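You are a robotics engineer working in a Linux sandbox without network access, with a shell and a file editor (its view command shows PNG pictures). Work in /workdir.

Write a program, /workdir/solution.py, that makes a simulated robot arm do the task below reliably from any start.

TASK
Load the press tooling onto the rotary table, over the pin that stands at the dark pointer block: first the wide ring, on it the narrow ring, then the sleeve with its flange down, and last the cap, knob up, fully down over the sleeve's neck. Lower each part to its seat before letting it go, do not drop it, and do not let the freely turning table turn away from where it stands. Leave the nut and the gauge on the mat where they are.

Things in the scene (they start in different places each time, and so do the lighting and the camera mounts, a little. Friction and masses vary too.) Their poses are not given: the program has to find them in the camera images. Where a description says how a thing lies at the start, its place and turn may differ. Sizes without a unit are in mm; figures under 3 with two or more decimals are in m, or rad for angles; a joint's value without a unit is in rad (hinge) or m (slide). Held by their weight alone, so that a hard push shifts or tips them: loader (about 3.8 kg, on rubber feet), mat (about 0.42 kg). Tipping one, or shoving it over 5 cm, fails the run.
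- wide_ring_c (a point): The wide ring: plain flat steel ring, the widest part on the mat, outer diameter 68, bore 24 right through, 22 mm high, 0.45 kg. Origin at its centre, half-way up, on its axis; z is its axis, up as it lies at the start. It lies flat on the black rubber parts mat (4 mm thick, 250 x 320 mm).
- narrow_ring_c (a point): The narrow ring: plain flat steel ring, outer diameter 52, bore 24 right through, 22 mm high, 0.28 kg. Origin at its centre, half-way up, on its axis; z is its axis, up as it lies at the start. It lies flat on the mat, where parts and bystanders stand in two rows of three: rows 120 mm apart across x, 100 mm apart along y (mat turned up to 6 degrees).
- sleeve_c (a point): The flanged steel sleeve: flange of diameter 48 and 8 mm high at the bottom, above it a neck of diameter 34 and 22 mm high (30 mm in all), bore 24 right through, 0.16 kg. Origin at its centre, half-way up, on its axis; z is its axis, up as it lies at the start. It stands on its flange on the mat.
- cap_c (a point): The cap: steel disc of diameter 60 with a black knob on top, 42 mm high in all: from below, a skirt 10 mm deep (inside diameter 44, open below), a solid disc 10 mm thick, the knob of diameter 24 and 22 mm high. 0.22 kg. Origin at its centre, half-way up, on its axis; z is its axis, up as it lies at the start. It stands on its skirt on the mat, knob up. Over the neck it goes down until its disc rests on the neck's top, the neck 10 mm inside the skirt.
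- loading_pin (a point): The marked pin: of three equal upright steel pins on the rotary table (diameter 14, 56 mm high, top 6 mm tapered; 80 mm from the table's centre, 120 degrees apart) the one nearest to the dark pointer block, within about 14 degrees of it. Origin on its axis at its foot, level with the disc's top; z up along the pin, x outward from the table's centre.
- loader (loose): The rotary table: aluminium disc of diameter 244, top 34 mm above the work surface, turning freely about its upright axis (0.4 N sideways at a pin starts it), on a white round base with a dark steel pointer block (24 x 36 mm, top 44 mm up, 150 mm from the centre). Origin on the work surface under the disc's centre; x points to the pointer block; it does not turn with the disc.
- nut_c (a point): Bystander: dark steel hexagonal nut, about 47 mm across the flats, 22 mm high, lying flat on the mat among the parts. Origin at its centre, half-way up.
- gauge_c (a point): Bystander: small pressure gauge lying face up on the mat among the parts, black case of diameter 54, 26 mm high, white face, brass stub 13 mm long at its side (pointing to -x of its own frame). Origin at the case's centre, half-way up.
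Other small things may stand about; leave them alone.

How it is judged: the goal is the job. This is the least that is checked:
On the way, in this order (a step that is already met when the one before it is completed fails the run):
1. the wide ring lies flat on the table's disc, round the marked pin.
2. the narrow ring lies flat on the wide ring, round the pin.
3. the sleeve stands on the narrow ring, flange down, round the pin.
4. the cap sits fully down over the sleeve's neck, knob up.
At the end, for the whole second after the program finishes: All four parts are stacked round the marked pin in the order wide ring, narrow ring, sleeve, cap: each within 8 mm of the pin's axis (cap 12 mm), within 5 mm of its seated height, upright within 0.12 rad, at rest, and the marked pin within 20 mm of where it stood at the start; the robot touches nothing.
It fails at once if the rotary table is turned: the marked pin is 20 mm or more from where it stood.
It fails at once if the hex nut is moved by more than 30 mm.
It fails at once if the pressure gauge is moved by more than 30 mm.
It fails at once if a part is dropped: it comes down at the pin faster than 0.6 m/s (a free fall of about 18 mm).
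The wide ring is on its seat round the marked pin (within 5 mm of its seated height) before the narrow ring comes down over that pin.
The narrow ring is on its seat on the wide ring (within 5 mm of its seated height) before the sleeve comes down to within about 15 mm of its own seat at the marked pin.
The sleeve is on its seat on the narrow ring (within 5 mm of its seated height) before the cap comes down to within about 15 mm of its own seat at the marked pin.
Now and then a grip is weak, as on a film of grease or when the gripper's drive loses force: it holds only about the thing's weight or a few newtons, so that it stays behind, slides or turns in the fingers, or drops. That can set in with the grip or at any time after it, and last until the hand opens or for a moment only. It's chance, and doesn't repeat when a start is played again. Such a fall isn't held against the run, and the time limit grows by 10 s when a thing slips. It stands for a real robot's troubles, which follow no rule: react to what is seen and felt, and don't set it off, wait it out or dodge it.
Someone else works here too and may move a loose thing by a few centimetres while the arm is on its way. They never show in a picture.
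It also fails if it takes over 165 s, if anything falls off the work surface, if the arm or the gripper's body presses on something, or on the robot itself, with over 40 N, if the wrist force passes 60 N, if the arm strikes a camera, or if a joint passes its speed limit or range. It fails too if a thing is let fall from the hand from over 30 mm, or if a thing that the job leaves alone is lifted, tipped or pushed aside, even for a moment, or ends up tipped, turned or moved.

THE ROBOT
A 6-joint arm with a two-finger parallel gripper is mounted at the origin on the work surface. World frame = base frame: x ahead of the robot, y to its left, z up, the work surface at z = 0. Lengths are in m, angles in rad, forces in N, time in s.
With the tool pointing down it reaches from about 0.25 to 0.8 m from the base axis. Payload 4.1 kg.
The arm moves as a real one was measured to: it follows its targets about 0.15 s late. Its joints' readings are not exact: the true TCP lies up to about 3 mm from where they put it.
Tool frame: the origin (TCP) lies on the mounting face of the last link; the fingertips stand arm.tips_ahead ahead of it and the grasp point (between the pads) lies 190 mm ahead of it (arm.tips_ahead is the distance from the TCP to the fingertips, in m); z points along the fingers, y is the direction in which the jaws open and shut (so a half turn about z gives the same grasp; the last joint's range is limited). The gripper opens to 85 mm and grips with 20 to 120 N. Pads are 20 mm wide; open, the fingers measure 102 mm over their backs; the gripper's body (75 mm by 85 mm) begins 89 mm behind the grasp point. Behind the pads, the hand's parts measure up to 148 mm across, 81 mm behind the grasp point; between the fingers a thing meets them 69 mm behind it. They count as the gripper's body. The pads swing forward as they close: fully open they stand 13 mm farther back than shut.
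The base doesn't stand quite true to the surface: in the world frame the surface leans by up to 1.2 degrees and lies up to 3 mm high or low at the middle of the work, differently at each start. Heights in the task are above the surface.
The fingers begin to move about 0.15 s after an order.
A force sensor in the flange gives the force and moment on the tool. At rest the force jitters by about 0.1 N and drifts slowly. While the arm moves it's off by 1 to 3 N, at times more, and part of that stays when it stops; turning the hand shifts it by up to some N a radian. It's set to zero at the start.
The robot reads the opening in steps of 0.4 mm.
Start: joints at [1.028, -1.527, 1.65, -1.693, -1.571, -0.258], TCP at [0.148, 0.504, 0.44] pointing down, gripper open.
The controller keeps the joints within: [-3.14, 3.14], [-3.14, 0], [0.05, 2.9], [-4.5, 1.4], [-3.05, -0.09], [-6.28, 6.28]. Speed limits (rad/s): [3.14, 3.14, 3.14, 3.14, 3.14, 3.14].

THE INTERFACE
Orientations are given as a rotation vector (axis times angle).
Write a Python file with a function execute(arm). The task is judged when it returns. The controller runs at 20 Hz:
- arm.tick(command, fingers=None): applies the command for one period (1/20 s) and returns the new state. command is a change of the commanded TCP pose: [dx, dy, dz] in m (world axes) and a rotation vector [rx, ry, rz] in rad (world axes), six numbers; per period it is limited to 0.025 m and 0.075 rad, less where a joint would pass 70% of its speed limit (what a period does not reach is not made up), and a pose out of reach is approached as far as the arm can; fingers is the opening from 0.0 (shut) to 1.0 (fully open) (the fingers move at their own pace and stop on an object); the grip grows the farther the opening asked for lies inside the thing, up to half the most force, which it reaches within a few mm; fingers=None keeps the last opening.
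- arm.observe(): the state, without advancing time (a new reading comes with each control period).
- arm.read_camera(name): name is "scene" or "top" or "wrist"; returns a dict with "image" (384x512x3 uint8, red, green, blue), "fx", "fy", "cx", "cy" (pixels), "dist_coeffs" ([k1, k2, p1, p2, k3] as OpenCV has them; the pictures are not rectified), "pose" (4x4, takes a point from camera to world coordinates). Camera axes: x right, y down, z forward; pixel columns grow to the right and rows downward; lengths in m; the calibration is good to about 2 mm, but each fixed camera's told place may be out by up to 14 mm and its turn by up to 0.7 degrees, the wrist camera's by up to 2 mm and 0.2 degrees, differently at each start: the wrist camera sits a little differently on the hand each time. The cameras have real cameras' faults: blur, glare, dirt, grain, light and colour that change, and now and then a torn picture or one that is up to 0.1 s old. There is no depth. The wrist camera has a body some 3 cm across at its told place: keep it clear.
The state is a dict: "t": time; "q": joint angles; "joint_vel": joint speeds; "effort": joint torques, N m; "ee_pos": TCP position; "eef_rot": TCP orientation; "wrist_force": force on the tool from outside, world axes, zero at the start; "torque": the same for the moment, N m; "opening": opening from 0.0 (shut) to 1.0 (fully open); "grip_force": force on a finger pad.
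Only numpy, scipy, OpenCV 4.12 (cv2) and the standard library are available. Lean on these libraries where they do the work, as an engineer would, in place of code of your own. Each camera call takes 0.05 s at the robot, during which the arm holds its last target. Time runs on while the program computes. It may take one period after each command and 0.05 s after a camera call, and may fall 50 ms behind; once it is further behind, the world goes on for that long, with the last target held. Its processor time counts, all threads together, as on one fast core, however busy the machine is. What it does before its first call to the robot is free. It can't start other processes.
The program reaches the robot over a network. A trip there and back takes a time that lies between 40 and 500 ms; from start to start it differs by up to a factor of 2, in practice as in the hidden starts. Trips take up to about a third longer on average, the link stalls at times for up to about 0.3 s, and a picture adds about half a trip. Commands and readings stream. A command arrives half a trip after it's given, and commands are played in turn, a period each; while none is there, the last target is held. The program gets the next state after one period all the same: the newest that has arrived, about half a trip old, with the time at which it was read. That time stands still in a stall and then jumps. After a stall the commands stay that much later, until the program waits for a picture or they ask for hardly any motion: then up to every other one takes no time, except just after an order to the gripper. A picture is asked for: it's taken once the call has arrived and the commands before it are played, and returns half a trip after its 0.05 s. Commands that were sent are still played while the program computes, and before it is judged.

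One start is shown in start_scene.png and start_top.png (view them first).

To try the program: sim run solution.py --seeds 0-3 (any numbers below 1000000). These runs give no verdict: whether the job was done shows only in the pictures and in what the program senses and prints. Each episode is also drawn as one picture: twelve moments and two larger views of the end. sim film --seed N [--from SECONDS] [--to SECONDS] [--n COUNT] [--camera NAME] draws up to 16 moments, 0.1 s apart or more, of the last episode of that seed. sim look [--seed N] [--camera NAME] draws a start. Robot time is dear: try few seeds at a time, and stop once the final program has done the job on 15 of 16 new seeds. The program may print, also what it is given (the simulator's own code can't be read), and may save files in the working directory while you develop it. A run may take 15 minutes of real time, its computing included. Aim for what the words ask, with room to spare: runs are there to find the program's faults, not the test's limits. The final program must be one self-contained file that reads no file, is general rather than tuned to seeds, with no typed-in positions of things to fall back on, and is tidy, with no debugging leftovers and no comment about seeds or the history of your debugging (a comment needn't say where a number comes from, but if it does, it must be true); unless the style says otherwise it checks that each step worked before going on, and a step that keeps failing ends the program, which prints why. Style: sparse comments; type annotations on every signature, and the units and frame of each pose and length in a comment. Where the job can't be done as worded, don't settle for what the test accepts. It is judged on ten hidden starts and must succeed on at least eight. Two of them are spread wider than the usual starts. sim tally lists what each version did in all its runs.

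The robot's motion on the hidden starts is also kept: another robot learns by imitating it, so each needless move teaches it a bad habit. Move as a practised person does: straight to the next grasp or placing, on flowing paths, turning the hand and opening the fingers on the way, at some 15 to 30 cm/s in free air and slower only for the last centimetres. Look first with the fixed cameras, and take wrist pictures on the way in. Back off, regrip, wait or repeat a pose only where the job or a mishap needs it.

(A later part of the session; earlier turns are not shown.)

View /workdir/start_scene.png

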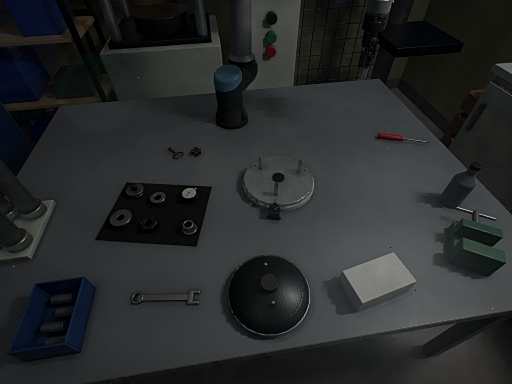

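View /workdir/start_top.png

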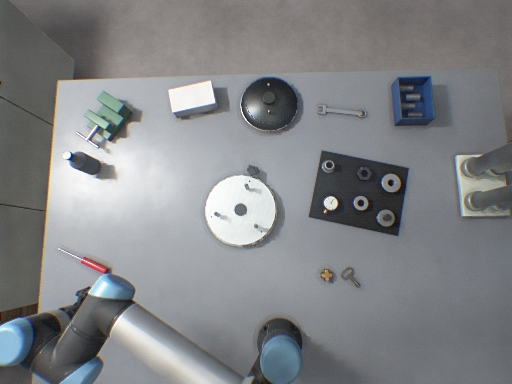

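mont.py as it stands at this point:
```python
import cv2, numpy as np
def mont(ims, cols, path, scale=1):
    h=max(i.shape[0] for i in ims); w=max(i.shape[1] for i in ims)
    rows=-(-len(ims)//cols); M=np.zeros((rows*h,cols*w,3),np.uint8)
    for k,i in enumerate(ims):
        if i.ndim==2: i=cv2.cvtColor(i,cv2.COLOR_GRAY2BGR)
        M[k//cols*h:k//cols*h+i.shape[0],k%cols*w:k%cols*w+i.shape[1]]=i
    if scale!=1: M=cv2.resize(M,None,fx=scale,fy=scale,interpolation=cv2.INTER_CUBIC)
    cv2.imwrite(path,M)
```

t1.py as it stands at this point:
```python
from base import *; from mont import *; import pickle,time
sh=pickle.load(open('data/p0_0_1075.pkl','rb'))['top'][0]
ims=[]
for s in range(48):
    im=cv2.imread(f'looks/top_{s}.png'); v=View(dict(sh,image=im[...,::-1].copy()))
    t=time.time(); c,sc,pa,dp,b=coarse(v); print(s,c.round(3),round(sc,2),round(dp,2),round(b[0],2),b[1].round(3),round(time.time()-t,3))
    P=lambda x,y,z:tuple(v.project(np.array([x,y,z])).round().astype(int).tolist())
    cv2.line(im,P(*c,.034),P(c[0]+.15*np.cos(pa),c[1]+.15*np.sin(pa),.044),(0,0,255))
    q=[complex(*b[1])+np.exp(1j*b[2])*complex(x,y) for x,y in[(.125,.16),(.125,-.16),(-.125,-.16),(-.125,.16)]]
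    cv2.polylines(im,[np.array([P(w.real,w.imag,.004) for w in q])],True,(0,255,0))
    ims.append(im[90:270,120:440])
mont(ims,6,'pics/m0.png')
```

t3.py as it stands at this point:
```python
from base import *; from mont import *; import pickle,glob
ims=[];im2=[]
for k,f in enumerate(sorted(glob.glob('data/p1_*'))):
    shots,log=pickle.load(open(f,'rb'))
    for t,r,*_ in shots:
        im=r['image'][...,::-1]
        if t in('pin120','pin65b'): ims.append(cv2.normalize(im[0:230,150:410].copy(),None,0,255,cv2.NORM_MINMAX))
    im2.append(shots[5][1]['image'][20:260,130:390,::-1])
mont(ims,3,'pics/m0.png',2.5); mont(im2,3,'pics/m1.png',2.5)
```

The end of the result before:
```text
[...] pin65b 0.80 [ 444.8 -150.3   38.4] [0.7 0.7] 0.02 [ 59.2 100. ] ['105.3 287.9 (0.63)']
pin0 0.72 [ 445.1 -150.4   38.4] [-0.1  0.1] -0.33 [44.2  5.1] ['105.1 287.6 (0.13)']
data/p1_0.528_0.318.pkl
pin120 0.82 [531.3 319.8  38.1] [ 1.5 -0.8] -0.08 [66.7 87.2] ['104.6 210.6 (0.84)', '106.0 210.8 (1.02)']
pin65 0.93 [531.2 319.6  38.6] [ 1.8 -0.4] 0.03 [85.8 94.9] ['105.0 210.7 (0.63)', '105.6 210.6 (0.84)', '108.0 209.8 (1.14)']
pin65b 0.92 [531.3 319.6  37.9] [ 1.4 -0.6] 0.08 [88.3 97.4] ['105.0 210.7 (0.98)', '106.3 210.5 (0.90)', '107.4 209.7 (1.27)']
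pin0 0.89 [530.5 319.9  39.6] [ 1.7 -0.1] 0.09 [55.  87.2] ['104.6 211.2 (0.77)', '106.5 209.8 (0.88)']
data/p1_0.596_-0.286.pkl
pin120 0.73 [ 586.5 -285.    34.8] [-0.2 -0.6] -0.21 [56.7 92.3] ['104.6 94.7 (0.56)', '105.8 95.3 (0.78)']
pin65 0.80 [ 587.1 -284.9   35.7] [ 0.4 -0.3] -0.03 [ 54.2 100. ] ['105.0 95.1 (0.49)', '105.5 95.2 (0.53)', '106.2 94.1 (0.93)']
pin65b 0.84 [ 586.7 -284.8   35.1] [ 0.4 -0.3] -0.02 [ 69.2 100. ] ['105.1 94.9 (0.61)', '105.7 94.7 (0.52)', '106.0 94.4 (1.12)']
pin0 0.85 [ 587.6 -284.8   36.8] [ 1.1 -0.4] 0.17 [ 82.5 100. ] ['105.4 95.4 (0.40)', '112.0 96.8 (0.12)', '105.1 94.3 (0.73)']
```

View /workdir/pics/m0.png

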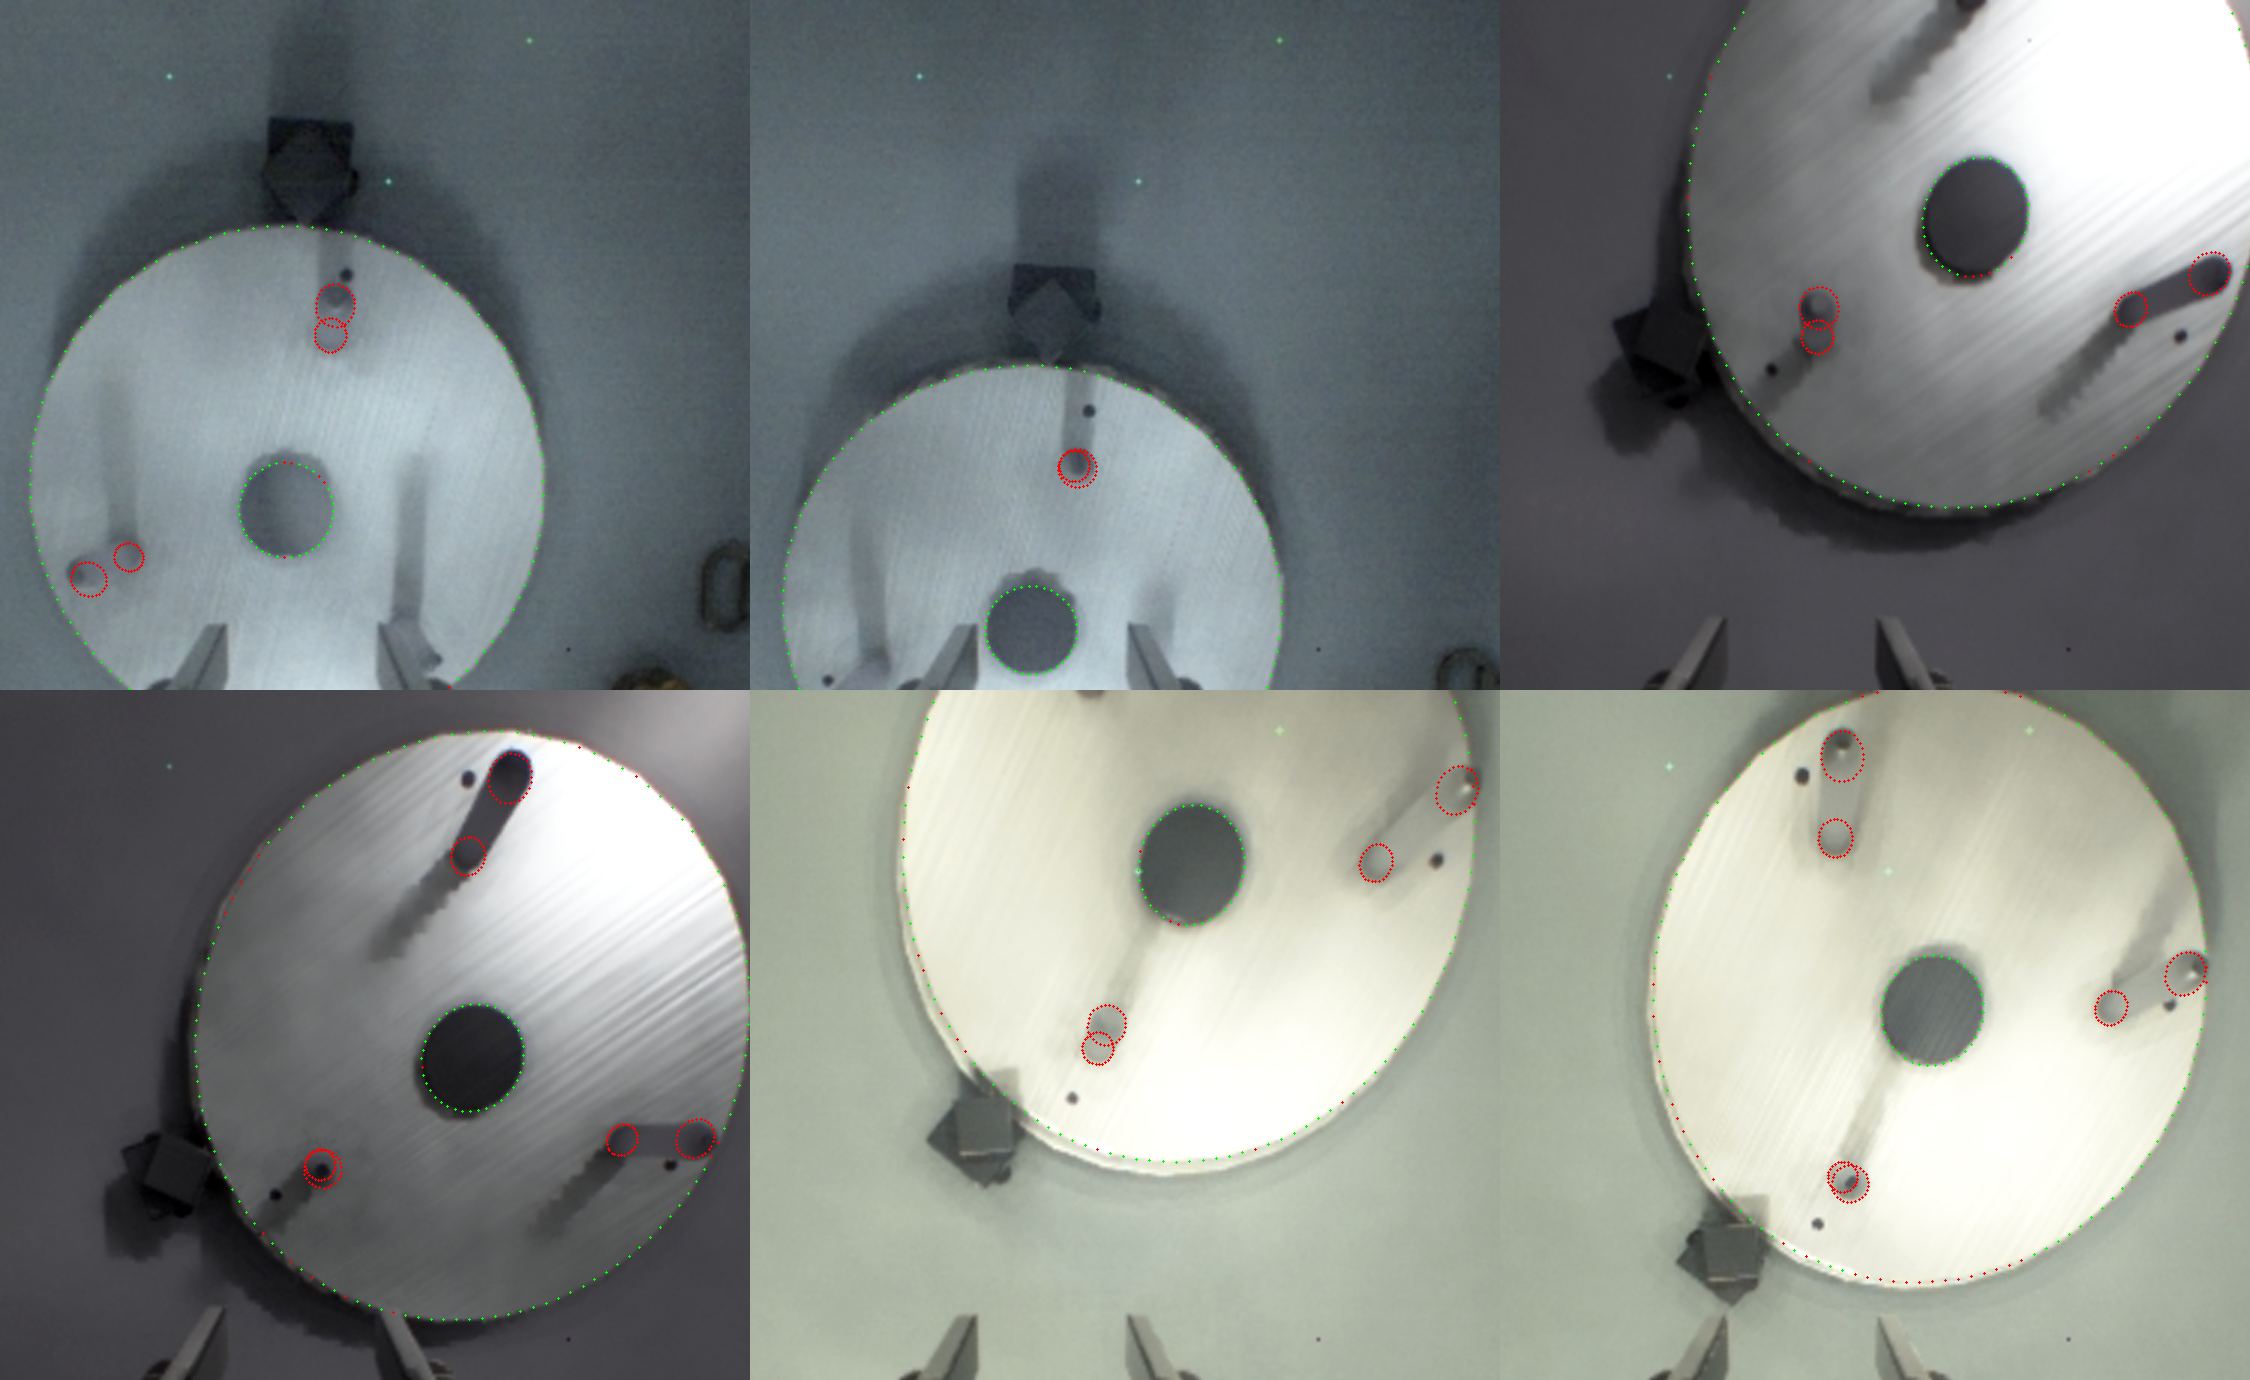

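```bash
cd /workdir; cat > solution.py <<'E'
"""Stack the press tooling over the marked pin of the rotary table.

Lengths are in m, angles in rad, forces in N, times in s. Positions are in the world frame unless a comment
names another. A part's frame has its origin in the middle of its underside, z up along its axis.
"""
from __future__ import annotations

from dataclasses import dataclass, field
from typing import Any, Callable, Sequence

import cv2
import numpy as np
from scipy.ndimage import uniform_filter1d
from scipy.optimize import least_squares
from scipy.spatial.transform import Rotation

cv2.setNumThreads(1)

Array = np.ndarray
# Radius and height (m, the thing's frame), and the contrast: 1 bright inside, -1 dark inside, 0 either.
Circle = tuple[float, float, int]

PERIOD = 0.05  # s
STROKE = 0.085  # m between the open pads
UP = np.array([0.0, 0.0, 1.0])  # world
MAT_SIZE, MAT_TOP = np.array([0.25, 0.32]), 0.004  # m, mat frame; m above the surface
DISC_TOP = 0.034  # m above the surface
DISC: tuple[Circle, ...] = ((0.1215, 0.0, 1), (0.022, 0.006, -1))  # rim and hub, from the middle of the disc's top
PIN_ORBIT, DOT_ORBIT = 0.080, 0.105  # m from the disc's axis; a black dot lies radially outside each pin
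PIN_HEIGHT = 0.056  # m above the disc
TRAVEL = 0.27  # m/s in free air


class Failure(Exception):
    """The job cannot go on."""


@dataclass(frozen=True)
class Thing:
    name: str
    circles: tuple[Circle, ...]
    radius: float  # m, footprint
    height: float  # m
    width: float = 0.0  # m between the pads when held
    tips: float = 0.0  # m, fingertips above its underside when held
    seat: float = 0.0  # m, its underside above the disc when seated


WIDE = Thing("wide ring", ((0.034, 0.022, 1), (0.012, 0.022, -1)), 0.034, 0.022, 0.068, 0.005, 0.0)
NARROW = Thing("narrow ring", ((0.026, 0.022, 1), (0.012, 0.022, -1)), 0.026, 0.022, 0.052, 0.005, 0.022)
SLEEVE = Thing("sleeve", ((0.024, 0.008, 1), (0.017, 0.030, 1), (0.012, 0.030, -1)), 0.024, 0.030, 0.034, 0.012, 0.044)
CAP = Thing("cap", ((0.030, 0.020, 1), (0.012, 0.042, -1)), 0.030, 0.042, 0.024, 0.024, 0.064)
GAUGE = Thing("gauge", ((0.0245, 0.026, 1),), 0.038, 0.026)
NUT = Thing("nut", ((0.025, 0.022, 1), (0.012, 0.022, -1)), 0.028, 0.022)
PARTS = (WIDE, NARROW, SLEEVE, CAP)


def heading(angle: float | Array) -> Array:
    """Level unit vectors at the given angles from +x."""
    return np.stack([np.cos(angle), np.sin(angle), np.zeros_like(angle)], -1)


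def bearing(vector: Array) -> float:
    return float(np.arctan2(vector[1], vector[0]))


def wrap(angle: float | Array) -> float | Array:
    return (angle + np.pi) % (2 * np.pi) - np.pi


def at_height(point: Array, z: float) -> Array:
    return np.array([point[0], point[1], z])


def apart(a: Array, b: Array) -> float:
    """Level distance, m."""
    return float(np.hypot(*(a - b)[:2]))


def pointing_down(yaw: float) -> Rotation:
    """Tool orientation in the world with its x axis, the camera's side, at the given bearing."""
    return Rotation.from_euler("xz", [np.pi, yaw])


class View:
    def __init__(self, shot: dict[str, Any]) -> None:
        self.pose = np.asarray(shot["pose"], float)  # camera to world, m
        self.eye = self.pose[:3, 3]
        self.focal = np.array([shot["fx"], shot["fy"]])
        self.centre = np.array([shot["cx"], shot["cy"]])
        self.distortion = np.asarray(shot["dist_coeffs"], float)
        grey = cv2.cvtColor(shot["image"], cv2.COLOR_RGB2GRAY).astype(np.float32)
        self.grey = cv2.GaussianBlur(grey, (0, 0), 0.6)

    def project(self, points: Array) -> Array:
        local = (points - self.eye) @ self.pose[:3, :3]
        flat = local[..., :2] / np.maximum(local[..., 2:], 1e-3)
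        if self.distortion.any():
            k1, k2, _, _, k3 = self.distortion
            r2 = np.minimum((flat * flat).sum(-1, keepdims=True), 1.0)
            flat = flat * (1 + r2 * (k1 + r2 * (k2 + r2 * k3)))
        return flat * self.focal + self.centre

    def sample(self, pixels: Array) -> Array:
        return cv2.remap(self.grey, pixels.astype(np.float32), None, cv2.INTER_LINEAR, borderMode=cv2.BORDER_REPLICATE)

    def shade(self, points: Array) -> Array:
        """Log brightness at a 2-D array of world points."""
        return np.log(self.sample(self.project(points)) + 10)


def grid(centre: Array, half: Sequence[float], step: float) -> Array:
    """Level grid of points reaching `half` (m, along x and y) from the centre."""
    x, y = (step * np.arange(-round(h / step), round(h / step) + 1) for h in half)
    return centre + np.dstack([*np.meshgrid(x, y, indexing="ij"), np.zeros((len(x), len(y)))])


def circle_scores(view: View, circles: Sequence[Circle], places: Array, step: float) -> Array:
    """How well the outline matches, up to 1, with its origin at each point of a grid."""
    total = np.zeros(places.shape[:2], np.float32)
    for radius, height, sign in circles:
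        shade = view.shade(places + height * UP)
        gx, gy = cv2.Sobel(shade, -1, 0, 1) / 8, cv2.Sobel(shade, -1, 1, 0) / 8
        slope = (gx + 1j * gy) / np.sqrt(gx * gx + gy * gy + 0.05**2)
        offsets = grid(np.zeros(3), [radius + 2 * step] * 2, step) @ [1, 1j, 0]
        band = np.exp(-2 * ((abs(offsets) - radius) / step) ** 2)
        outward = np.exp(1j * np.angle(offsets))
        image, kernel = (slope, -sign * outward) if sign else (slope * slope, outward * outward)
        kernel = (kernel * band / band.sum()).astype(np.complex64)
        total += cv2.filter2D(image.real, -1, kernel.real) + cv2.filter2D(image.imag, -1, kernel.imag)
    return total / len(circles)


@dataclass
class Fit:
    origin: Array  # m, world
    tilt: Rotation  # the thing's frame in the world
    support: float  # share of the outline that lies on an edge in the picture


def fit_outline(view: View, circles: Sequence[Circle], origin: Array, z_spread: float = 0.01,
                tilt_spread: float = 1e-3, tilt: Rotation = Rotation.identity()) -> Fit:
    """Refine a pose on the picture's edges; the spreads (m, rad) say how far its height and tilt may be out."""
    counts = [int(np.clip(1800 * c[0], 28, 120)) for c in circles]
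    outward = heading(np.concatenate([np.arange(n) * 2 * np.pi / n for n in counts]))
    radius, height, sign = np.repeat(np.array(circles), counts, axis=0).T
    points = radius[:, None] * outward + height[:, None] * UP
    # Unknowns: the origin, the tilt, and how far bright areas bleed (pixels).
    start = np.r_[origin, tilt.as_rotvec()[:2], 0.0]
    spread = np.array([0.02, 0.02, z_spread, tilt_spread, tilt_spread, 0.3])

    def pixels(x: Array, shift: Array | float = 0.0) -> Array:
        return view.project(Rotation.from_rotvec([x[3], x[4], 0]).apply(points + shift) + x[:3])

    def misses(x: Array) -> Array:
        return ((pixels(x) - edges) * normals).sum(1) + x[5] * sign

    x, rows = start, np.arange(len(points))
    for reach in (4.0, 2.5, 1.5):
        here = pixels(x)
        along = pixels(x, 1e-4 * np.cross(UP, outward)) - here
        normals = np.c_[-along[:, 1], along[:, 0]] / np.linalg.norm(along, axis=1, keepdims=True)
        steps = np.arange(-reach - 1, reach + 1.01, 0.25)
        profile = view.sample(here[:, None] + steps[:, None] * normals[:, None])
        drop = profile[:, :-4] - profile[:, 4:]
        drop = np.where(sign[:, None] == 0, abs(drop), drop * sign[:, None])
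        before, mid, after, steps = drop[:, :-2], drop[:, 1:-1], drop[:, 2:], steps[3:-3]
        peaks = np.maximum(mid, 0) * (mid >= before) * (mid >= after)
        best = (peaks * np.exp(-0.5 * (steps / reach) ** 2)).argmax(1)
        fine = 0.5 * (before - after) / np.minimum(before - 2 * mid + after, -1e-6)
        edges = here + (steps[best] + 0.25 * np.clip(fine[rows, best], -0.5, 0.5))[:, None] * normals
        contrast = peaks[rows, best] / (profile.mean(1) + 10)
        weight = contrast / np.hypot(contrast, 0.06)
        solved = least_squares(lambda y: np.r_[weight * misses(start + y * spread), 0.5 * y],
                               (x - start) / spread, loss="cauchy", f_scale=0.5, max_nfev=6)
        x = start + solved.x * spread
    support = np.mean((abs(misses(x)) < 0.7) & (weight > 0.5))
    return Fit(x[:3], Rotation.from_rotvec([x[3], x[4], 0]), float(support))


def either_way(circles: Sequence[Circle]) -> tuple[Circle, ...]:
    """The outline for a background that may be brighter than the part."""
    return tuple((r, z, min(sign, 0)) for r, z, sign in circles)


def peak(scores: Array, places: Array) -> tuple[Array, float]:
    index = np.unravel_index(scores.argmax(), scores.shape)
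    return places[index].copy(), float(scores[index])


def find_mat(view: View) -> tuple[Array, float, float]:
    """The middle of the mat's top (m, world), its turn, and its contrast with the bench."""
    step = 0.008
    places = grid(np.array([0.45, 0.0, MAT_TOP]), (0.45, 0.7), step)  # the arm's reach
    shade = view.shade(places)
    offsets = grid(np.zeros(3), (0.224, 0.224), step) @ [1, 1j, 0]
    found = []
    for turn in np.radians(np.arange(-90, 90, 6)):
        local = offsets * np.exp(-1j * turn)
        beyond = np.maximum(abs(local.real) - MAT_SIZE[0] / 2, abs(local.imag) - MAT_SIZE[1] / 2)
        outer, inner = (beyond > 0) & (beyond < 0.02), (beyond < 0) & (beyond > -0.02)
        kernel = (outer / outer.sum() - inner / inner.sum()).astype(np.float32)
        found.append((*peak(cv2.filter2D(shade, -1, kernel), places), turn))
    centre, contrast, turn = max(found, key=lambda f: f[1])
    return centre, turn, contrast


def off_mat(points: Array, centre: Array, turn: float) -> Array:
    """How far points lie outside the mat's edge, m; negative on the mat."""
    local = ((points - centre) @ [1, 1j, 0]) * np.exp(-1j * turn)
    return np.maximum(abs(local.real) - MAT_SIZE[0] / 2, abs(local.imag) - MAT_SIZE[1] / 2)


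def find_pointer(view: View, disc: Array) -> tuple[float, float]:
    """The pointer block's bearing from the disc's centre, and how dark it stands out."""
    angles = np.radians(np.arange(0, 360, 2.0))
    radii = np.linspace(0.136, 0.160, 5)[:, None, None]
    shade = uniform_filter1d(view.shade(disc + 0.01 * UP + radii * heading(angles)).mean(0), 5, mode="wrap")
    dip = np.minimum(np.roll(shade, 8), np.roll(shade, -8)) - shade
    return float(angles[dip.argmax()]), float(dip.max())


def find_dot(view: View, disc: Fit, near: float, span: float) -> tuple[float, float]:
    """Bearing from the disc's centre of the black dot within `span` of `near`, and its contrast."""
    angles = near + np.arange(-span, span, 0.004)
    local = (DOT_ORBIT + np.linspace(-0.003, 0.003, 7))[:, None, None] * heading(angles) + 0.001 * UP
    places = disc.origin + local @ disc.tilt.as_matrix().T
    inside = np.mean([view.shade(places + 0.001 * heading(a)) for a in np.arange(4) * np.pi / 2], axis=0)
    around = np.sort([view.shade(places + 0.005 * heading(a)) for a in np.arange(8) * np.pi / 4], axis=0)
    contrast = (around[:4].mean(0) - inside).max(0)
    return float(angles[contrast.argmax()]), float(contrast.max())


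def find_things(view: View, things: Sequence[Thing], places: Array, allowed: Array, step: float) -> dict[Thing, tuple[Array, float]]:
    """Place and score of each thing on a grid over the mat, the surest first, no two in one spot."""
    scores = {t: circle_scores(view, t.circles, places, step) * allowed for t in things}
    face = cv2.blur(view.shade(places + 0.022 * UP), (round(0.04 / step),) * 2)
    steel = np.clip((face - np.median(face[allowed])) / np.ptp(face[allowed]) * 4, 0, 1)
    for thing in things:
        scores[thing] *= 1 - 0.4 * steel if thing is NUT else 0.6 + 0.4 * steel
    found = {}
    while scores:
        thing = max(scores, key=lambda t: scores[t].max() - 0.15 * (t in (GAUGE, NUT)))
        found[thing] = peak(scores.pop(thing), places)
        taken = np.linalg.norm(places - found[thing][0], axis=-1) < 0.042
        for score in scores.values():
            score[taken] = 0
    return found


class Hand:
    """The arm's commanded TCP pose (m, world), and the moves made from it."""

    def __init__(self, arm: Any) -> None:
        self.arm = arm
        self.state = arm.observe()
        self.position = np.array(self.state["ee_pos"], float)
        self.rotation = Rotation.from_rotvec(self.state["eef_rot"])
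        self.gap = STROKE  # m, asked of the fingers

    @property
    def yaw(self) -> float:
        return bearing(self.rotation.apply([1, 0, 0]))

    @property
    def opening(self) -> float:
        """Measured gap between the pads, m."""
        return self.state["opening"] * STROKE

    def reach(self, gap: float) -> float:
        """TCP to fingertips (m) at a gap (m): the pads swing on 57 mm links."""
        return self.arm.tips_ahead - 0.057 + float(np.sqrt(0.057**2 - (gap / 2 - 0.005) ** 2))

    def step(self, position: Array | None = None, rotation: Rotation | None = None) -> None:
        position = self.position if position is None else position
        rotation = self.rotation if rotation is None else rotation
        command = np.r_[position - self.position, (rotation * self.rotation.inv()).as_rotvec()]
        self.state = self.arm.tick(command, self.gap / STROKE)
        self.position, self.rotation = position, rotation

    def move(self, legs: Sequence[tuple[Array, float]], rotation: Rotation | None = None, turn_leg: int = 0,
             gap: float | None = None, blend: float = 0.6, stop: Callable[[], bool] | None = None) -> bool:
        """Flow through (TCP point in m, speed in m/s) legs, corners rounded over `blend` s; False if stopped.

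        The hand turns, and the fingers go to `gap` (m), on the leg `turn_leg`.
        """
        first = self.rotation
        turn = ((first if rotation is None else rotation) * first.inv()).as_rotvec()
        points = np.array([self.position] + [point for point, _ in legs])
        spans = np.linalg.norm(np.diff(points, axis=0), axis=1) / [speed for _, speed in legs] + 1e-6
        spans[turn_leg] = max(spans[turn_leg], np.linalg.norm(turn) / 1.2)
        knots = np.r_[0, np.cumsum(spans)]
        values = np.c_[points, np.arange(len(points)) > turn_leg]
        window = np.hanning(round(blend / PERIOD) + 1)[1:-1]
        times = PERIOD * np.arange(2 - len(window), np.ceil(knots[-1] / PERIOD) + len(window))
        path = np.array([np.convolve(np.interp(times, knots, v), window / window.sum(), "valid") for v in values.T]).T
        for row in path:
            if gap is not None and row[3] > 0.05:
                self.gap = gap
            self.step(row[:3], Rotation.from_rotvec(turn * row[3]) * first)
            if stop is not None and stop():
                return False
        return True

    def look(self, settle: int = 2) -> View:
        """A wrist picture, after `settle` periods for the lagging arm to arrive."""
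        for _ in range(settle):
            self.step()
        view = View(self.arm.read_camera("wrist"))
        self.state = self.arm.observe()
        return view


class Job:
    def __init__(self, arm: Any) -> None:
        self.arm, self.hand = arm, Hand(arm)
        self.things: dict[Thing, Array] = {}  # m, world: origins of the loose things

    def survey(self) -> None:
        view = View(self.arm.read_camera("top"))
        places = grid(np.array([0.45, 0.0, DISC_TOP]), (0.45, 0.7), 0.004)
        rim, hub = (circle_scores(view, [c], places, 0.004) for c in either_way(DISC))
        self.disc, score = peak(np.minimum(2 * rim, hub), places)
        self.angle, dip = find_pointer(view, self.disc)
        self.mat, self.mat_turn, contrast = find_mat(view)
        places = grid(self.mat, (0.22, 0.22), 0.002)
        found = find_things(view, (*PARTS, GAUGE, NUT), places, off_mat(places, self.mat, self.mat_turn) < 0, 0.002)
        self.things = {t: f[0] for t, f in found.items()}
        print("top", self.disc, score, self.angle, dip, contrast, {t.name: (f[0].round(3), round(f[1], 2)) for t, f in found.items()})
        self.pin = self.disc + PIN_ORBIT * heading(self.angle)
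        yaws = bearing(self.pin - self.mat) + np.radians(np.arange(-60, 61, 5))
        yaws = yaws[abs(np.cos(yaws - self.angle)) > np.cos(np.radians(55))]
        self.yaw = float(yaws[abs(wrap(yaws - self.hand.yaw)).argmin()])

    def grasp_yaw(self, part: Thing, gap: float, wish: float) -> float:
        yaws = wish + np.radians(np.arange(-90, 91, 5))
        room = np.full(len(yaws), 0.012)
        for thing, place in self.things.items():
            if thing is not part:
                local = ((place - self.things[part]) @ [1, 1j, 0]) * np.exp(-1j * yaws)
                beyond = np.maximum([abs(local.real) - 0.011, abs(local.imag) - gap / 2 - 0.012], 0)
                room = np.minimum(room, np.hypot(*beyond) - thing.radius)
        return float(yaws[(room - 0.002 * abs(yaws - wish)).argmax()])

    def pick(self, part: Thing) -> None:
        hand = self.hand
        gap = min(part.width + 0.022, STROKE)
        yaw = self.grasp_yaw(part, gap, self.yaw)
        place = self.things[part]
        hover = place + (max(0.058, part.height + 0.025) + hand.reach(gap)) * UP
        if part is WIDE:
            hand.move([(hover + 0.08 * UP, TRAVEL), (hover + 0.01 * UP, 0.2)], pointing_down(yaw), gap=gap)
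        else:
            high = self.disc[2] + max(PIN_HEIGHT, part.seat + 0.01) + 0.03 + hand.reach(gap)
            hand.move([(at_height(hand.position, high), 0.16), (at_height(hover, high), TRAVEL), (hover, 0.2)], pointing_down(yaw), 1, gap)
        view = hand.look()
        places = grid(place, (0.11, 0.11), 0.002)
        guess, score = peak(circle_scores(view, part.circles, places, 0.002) - 1.5 * np.linalg.norm(places - place, axis=-1), places)
        fit = fit_outline(view, part.circles, guess)
        print(part.name, "pick", (fit.origin - place).round(4), score, fit.support, fit.origin)
        if part is WIDE:
            self.things = {t: p + fit.origin - place for t, p in self.things.items()}
        self.things[part] = fit.origin
        yaw = self.grasp_yaw(part, gap, yaw)
        grasp = fit.origin + (part.tips + hand.reach(part.width)) * UP
        hand.move([(grasp + (part.height - part.tips + 0.016) * UP, 0.12), (grasp, 0.09)], pointing_down(yaw), blend=0.45)
        hand.gap = part.width - 0.004
        for _ in range(40):
            hand.step()
            if hand.state["grip_force"] > 15:
                break
        self.offset = hand.rotation.inv().apply(fit.origin - hand.position)
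        del self.things[part]

    def place(self, part: Thing, below: Thing | None) -> None:
        hand = self.hand
        side = np.clip(wrap(bearing(self.pin - hand.position) - self.yaw), -0.7, 0.7)
        top = max(PIN_HEIGHT, part.seat + 0.01)
        watch = self.pin - 0.07 * heading(self.yaw + side) + (top + 0.024 + self.offset[2]) * UP
        hand.move([(at_height(hand.position, watch[2]), 0.18), (watch, TRAVEL)], pointing_down(self.yaw), 1)
        view = hand.look()
        expected = hand.position + hand.rotation.apply(self.offset)
        held = fit_outline(view, either_way(part.circles), expected, tilt_spread=0.05)
        print(part.name, "held", (held.origin - expected).round(4), np.degrees(held.tilt.as_rotvec()).round(1), held.support, hand.opening, hand.state["grip_force"])
        best = []
        for dz in (-0.008, 0, 0.008) if below is None else (0,):
            places = grid(self.disc + dz * UP, (0.19, 0.19), 0.003)
            best.append(peak(circle_scores(view, DISC, places, 0.003), places))
        guess, score = max(best, key=lambda b: b[1])
        disc = fit_outline(view, DISC, guess, tilt_spread=0.008)
        print("disc", (disc.origin - self.disc).round(4), score, disc.support, np.degrees(disc.tilt.as_rotvec()).round(1))
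        self.disc = disc.origin
        if below is None:
            self.angle, contrast = find_dot(view, disc, self.angle, 0.4)
            print("dot", self.angle, contrast)
        pin = disc.origin + disc.tilt.apply(PIN_ORBIT * heading(self.angle))
        print("pin", pin, (pin - self.pin).round(4))
        self.pin = pin
        seat = pin + part.seat * UP
        if below is not None:
            stack = fit_outline(view, either_way(below.circles), pin + below.seat * UP, z_spread=0.001)
            print("stack", (stack.origin - pin - below.seat * UP).round(4), stack.support)
        goal = seat + hand.position - held.origin
        rise = top - part.seat
        forces: list[float] = []

        def touched() -> bool:
            forces.append(hand.state["wrist_force"][2])
            return len(forces) > 8 and forces[-1] - np.median(forces[-12:-4]) > (3 if hand.state["ee_pos"][2] - goal[2] < 0.008 else 8)

        hand.move([(goal + (rise + 0.016) * UP, 0.16), (goal + 0.014 * UP, 0.07), (goal + 0.004 * UP, 0.03), (goal - 0.008 * UP, 0.006)], blend=0.5, stop=touched)
        print("seat", hand.state["ee_pos"] - goal, hand.position - goal)
        hand.step(at_height(hand.position, hand.state["ee_pos"][2]))
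        hand.step()
        hand.gap = min(part.width + 0.016, STROKE)
        for _ in range(40):
            hand.step()
            if hand.opening > part.width + 0.002:
                break

    def run(self) -> None:
        self.survey()
        for below, part in zip((None, *PARTS), PARTS):
            self.pick(part)
            self.place(part, below)
        self.hand.move([(self.hand.position + 0.07 * UP, 0.16)])
        self.hand.look()


def execute(arm: Any) -> None:
    try:
        Job(arm).run()
    except Failure as failure:
        print(f"Stopped: {failure}")
E
cat > wrap.txt <<'E'

import pickle as _pk, os as _os, time as _tm
_exec=execute
class _Arm:
    def __init__(s,a): s.a=a; s.tips_ahead=a.tips_ahead; s.log=[]; s.shots=[]; s.p=np.array(a.observe()['ee_pos'])
    def observe(s): return s.a.observe()
    def tick(s,c,f=None):
        if '_hook' in globals(): c,f=_hook(s,c,f)
        r=s.a.tick(c,f); s.p=s.p+c[:3]; s.log.append((s.p,f,r)); return r
    def read_camera(s,n):
        r=s.a.read_camera(n); s.shots.append((n,r,s.a.observe(),s.p)); return r
def execute(arm):
    np.set_printoptions(precision=4,suppress=True,linewidth=200)
    a=_Arm(arm)
    try: _exec(a)
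    finally:
        f='data/r_%d_%d.pkl'%(_tm.time()%1e6,_os.getpid()); print(f); _pk.dump((a.shots,a.log),open(f,'wb'))
E
cat > t6.py <<'E'
from solution import *; from mont import *; import pickle,time
sh=pickle.load(open('data/p0_0_1075.pkl','rb'))['top'][0]
ims=[]
for s in range(48):
    im=cv2.imread(f'looks/top_{s}.png'); v=View(dict(sh,image=im[...,::-1].copy()))
    t=time.time(); m,tu,c=find_mat(v); pl=grid(m,(.22,.22),.002); f=find_things(v,(*PARTS,GAUGE,NUT),pl,off_mat(pl,m,tu)<0,.002)
    print(s,round(time.time()-t,2),[(k.name,round(x[1],2)) for k,x in f.items()])
    u0=v.project(m).astype(int)-60; im=cv2.resize(im[u0[1]:u0[1]+120,u0[0]:u0[0]+120],None,fx=2,fy=2,interpolation=cv2.INTER_CUBIC)
    for k,x in f.items():
        u=((v.project(x[0]+.02*UP)-u0)*2).astype(int); cv2.putText(im,{'nut':'h'}.get(k.name,k.name[0].upper()),(int(u[0])+12,int(u[1])-8),0,.5,(0,255,255),1); cv2.circle(im,tuple(u.tolist()),1,(0,0,255),-1)
    ims.append(im)
mont(ims,8,'pics/m0.png')
E
python t6.py | head -20
```

View /workdir/pics/m0.png

```text
0 0.17 [('wide ring', 0.97), ('narrow ring', 0.85), ('gauge', 0.92), ('cap', 0.72), ('nut', 0.86), ('sleeve', 0.5)]
1 0.16 [('narrow ring', 0.98), ('wide ring', 0.98), ('cap', 0.91), ('gauge', 0.99), ('nut', 0.94), ('sleeve', 0.73)]
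2 0.15 [('wide ring', 0.98), ('cap', 0.93), ('narrow ring', 0.93), ('gauge', 0.99), ('sleeve', 0.74), ('nut', 0.8)]
3 0.16 [('narrow ring', 0.98), ('wide ring', 0.98), ('cap', 0.93), ('gauge', 0.98), ('nut', 0.93), ('sleeve', 0.72)]
4 0.15 [('wide ring', 0.98), ('cap', 0.95), ('narrow ring', 0.95), ('gauge', 0.98), ('nut', 0.9), ('sleeve', 0.69)]
5 0.15 [('wide ring', 0.98), ('narrow ring', 0.98), ('cap', 0.94), ('gauge', 0.98), ('sleeve', 0.72), ('nut', 0.84)]
6 0.17 [('wide ring', 0.97), ('narrow ring', 0.97), ('cap', 0.92), ('gauge', 0.99), ('sleeve', 0.68), ('nut', 0.81)]
7 0.16 [('wide ring', 0.98), ('narrow ring', 0.98), ('cap', 0.95), ('gauge', 0.98), ('sleeve', 0.82), ('nut', 0.91)]
8 0.15 [('narrow ring', 0.99), ('wide ring', 0.98), ('cap', 0.95), ('sleeve', 0.84), ('gauge', 0.98), ('nut', 0.81)]
9 0.16 [('wide ring', 0.98), ('narrow ring', 0.98), ('cap', 0.94), ('gauge', 0.98), ('sleeve', 0.78), ('nut', 0.79)]
10 0.14 [('wide ring', 0.98), ('narrow ring', 0.98), ('cap', 0.89), ('gauge', 0.98), ('nut', 0.9), ('sleeve', 0.67)]
11 0.15 [('narrow ring', 0.94), ('wide ring', 0.92), ('gauge', 0.91), ('cap', 0.74), ('sleeve', 0.73), ('nut', 0.74)]
12 0.14 [('narrow ring', 0.98), ('wide ring', 0.97), ('cap', 0.96), ('gauge', 0.99), ('sleeve', 0.8), ('nut', 0.94)]
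13 0.14 [('narrow ring', 0.98), ('wide ring', 0.98), ('cap', 0.93), ('gauge', 0.98), ('sleeve', 0.83), ('nut', 0.87)]
14 0.16 [('wide ring', 0.98), ('narrow ring', 0.97), ('cap', 0.91), ('gauge', 0.99), ('sleeve', 0.8), ('nut', 0.88)]
15 0.16 [('narrow ring', 0.99), ('wide ring', 0.98), ('cap', 0.95), ('gauge', 0.98), ('sleeve', 0.8), ('nut', 0.92)]
16 0.15 [('narrow ring', 0.98), ('wide ring', 0.98), ('cap', 0.94), ('gauge', 0.99), ('sleeve', 0.83), ('nut', 0.82)]
17 0.14 [('narrow ring', 0.98), ('cap', 0.93), ('wide ring', 0.86), ('gauge', 0.99), ('nut', 0.84), ('sleeve', 0.68)]
18 0.16 [('wide ring', 0.98), ('narrow ring', 0.97), ('cap', 0.95), ('gauge', 0.98), ('sleeve', 0.82), ('nut', 0.91)]
19 0.15 [('narrow ring', 0.97), ('wide ring', 0.97), ('cap', 0.95), ('gauge', 0.99), ('sleeve', 0.78), ('nut', 0.91)]
```

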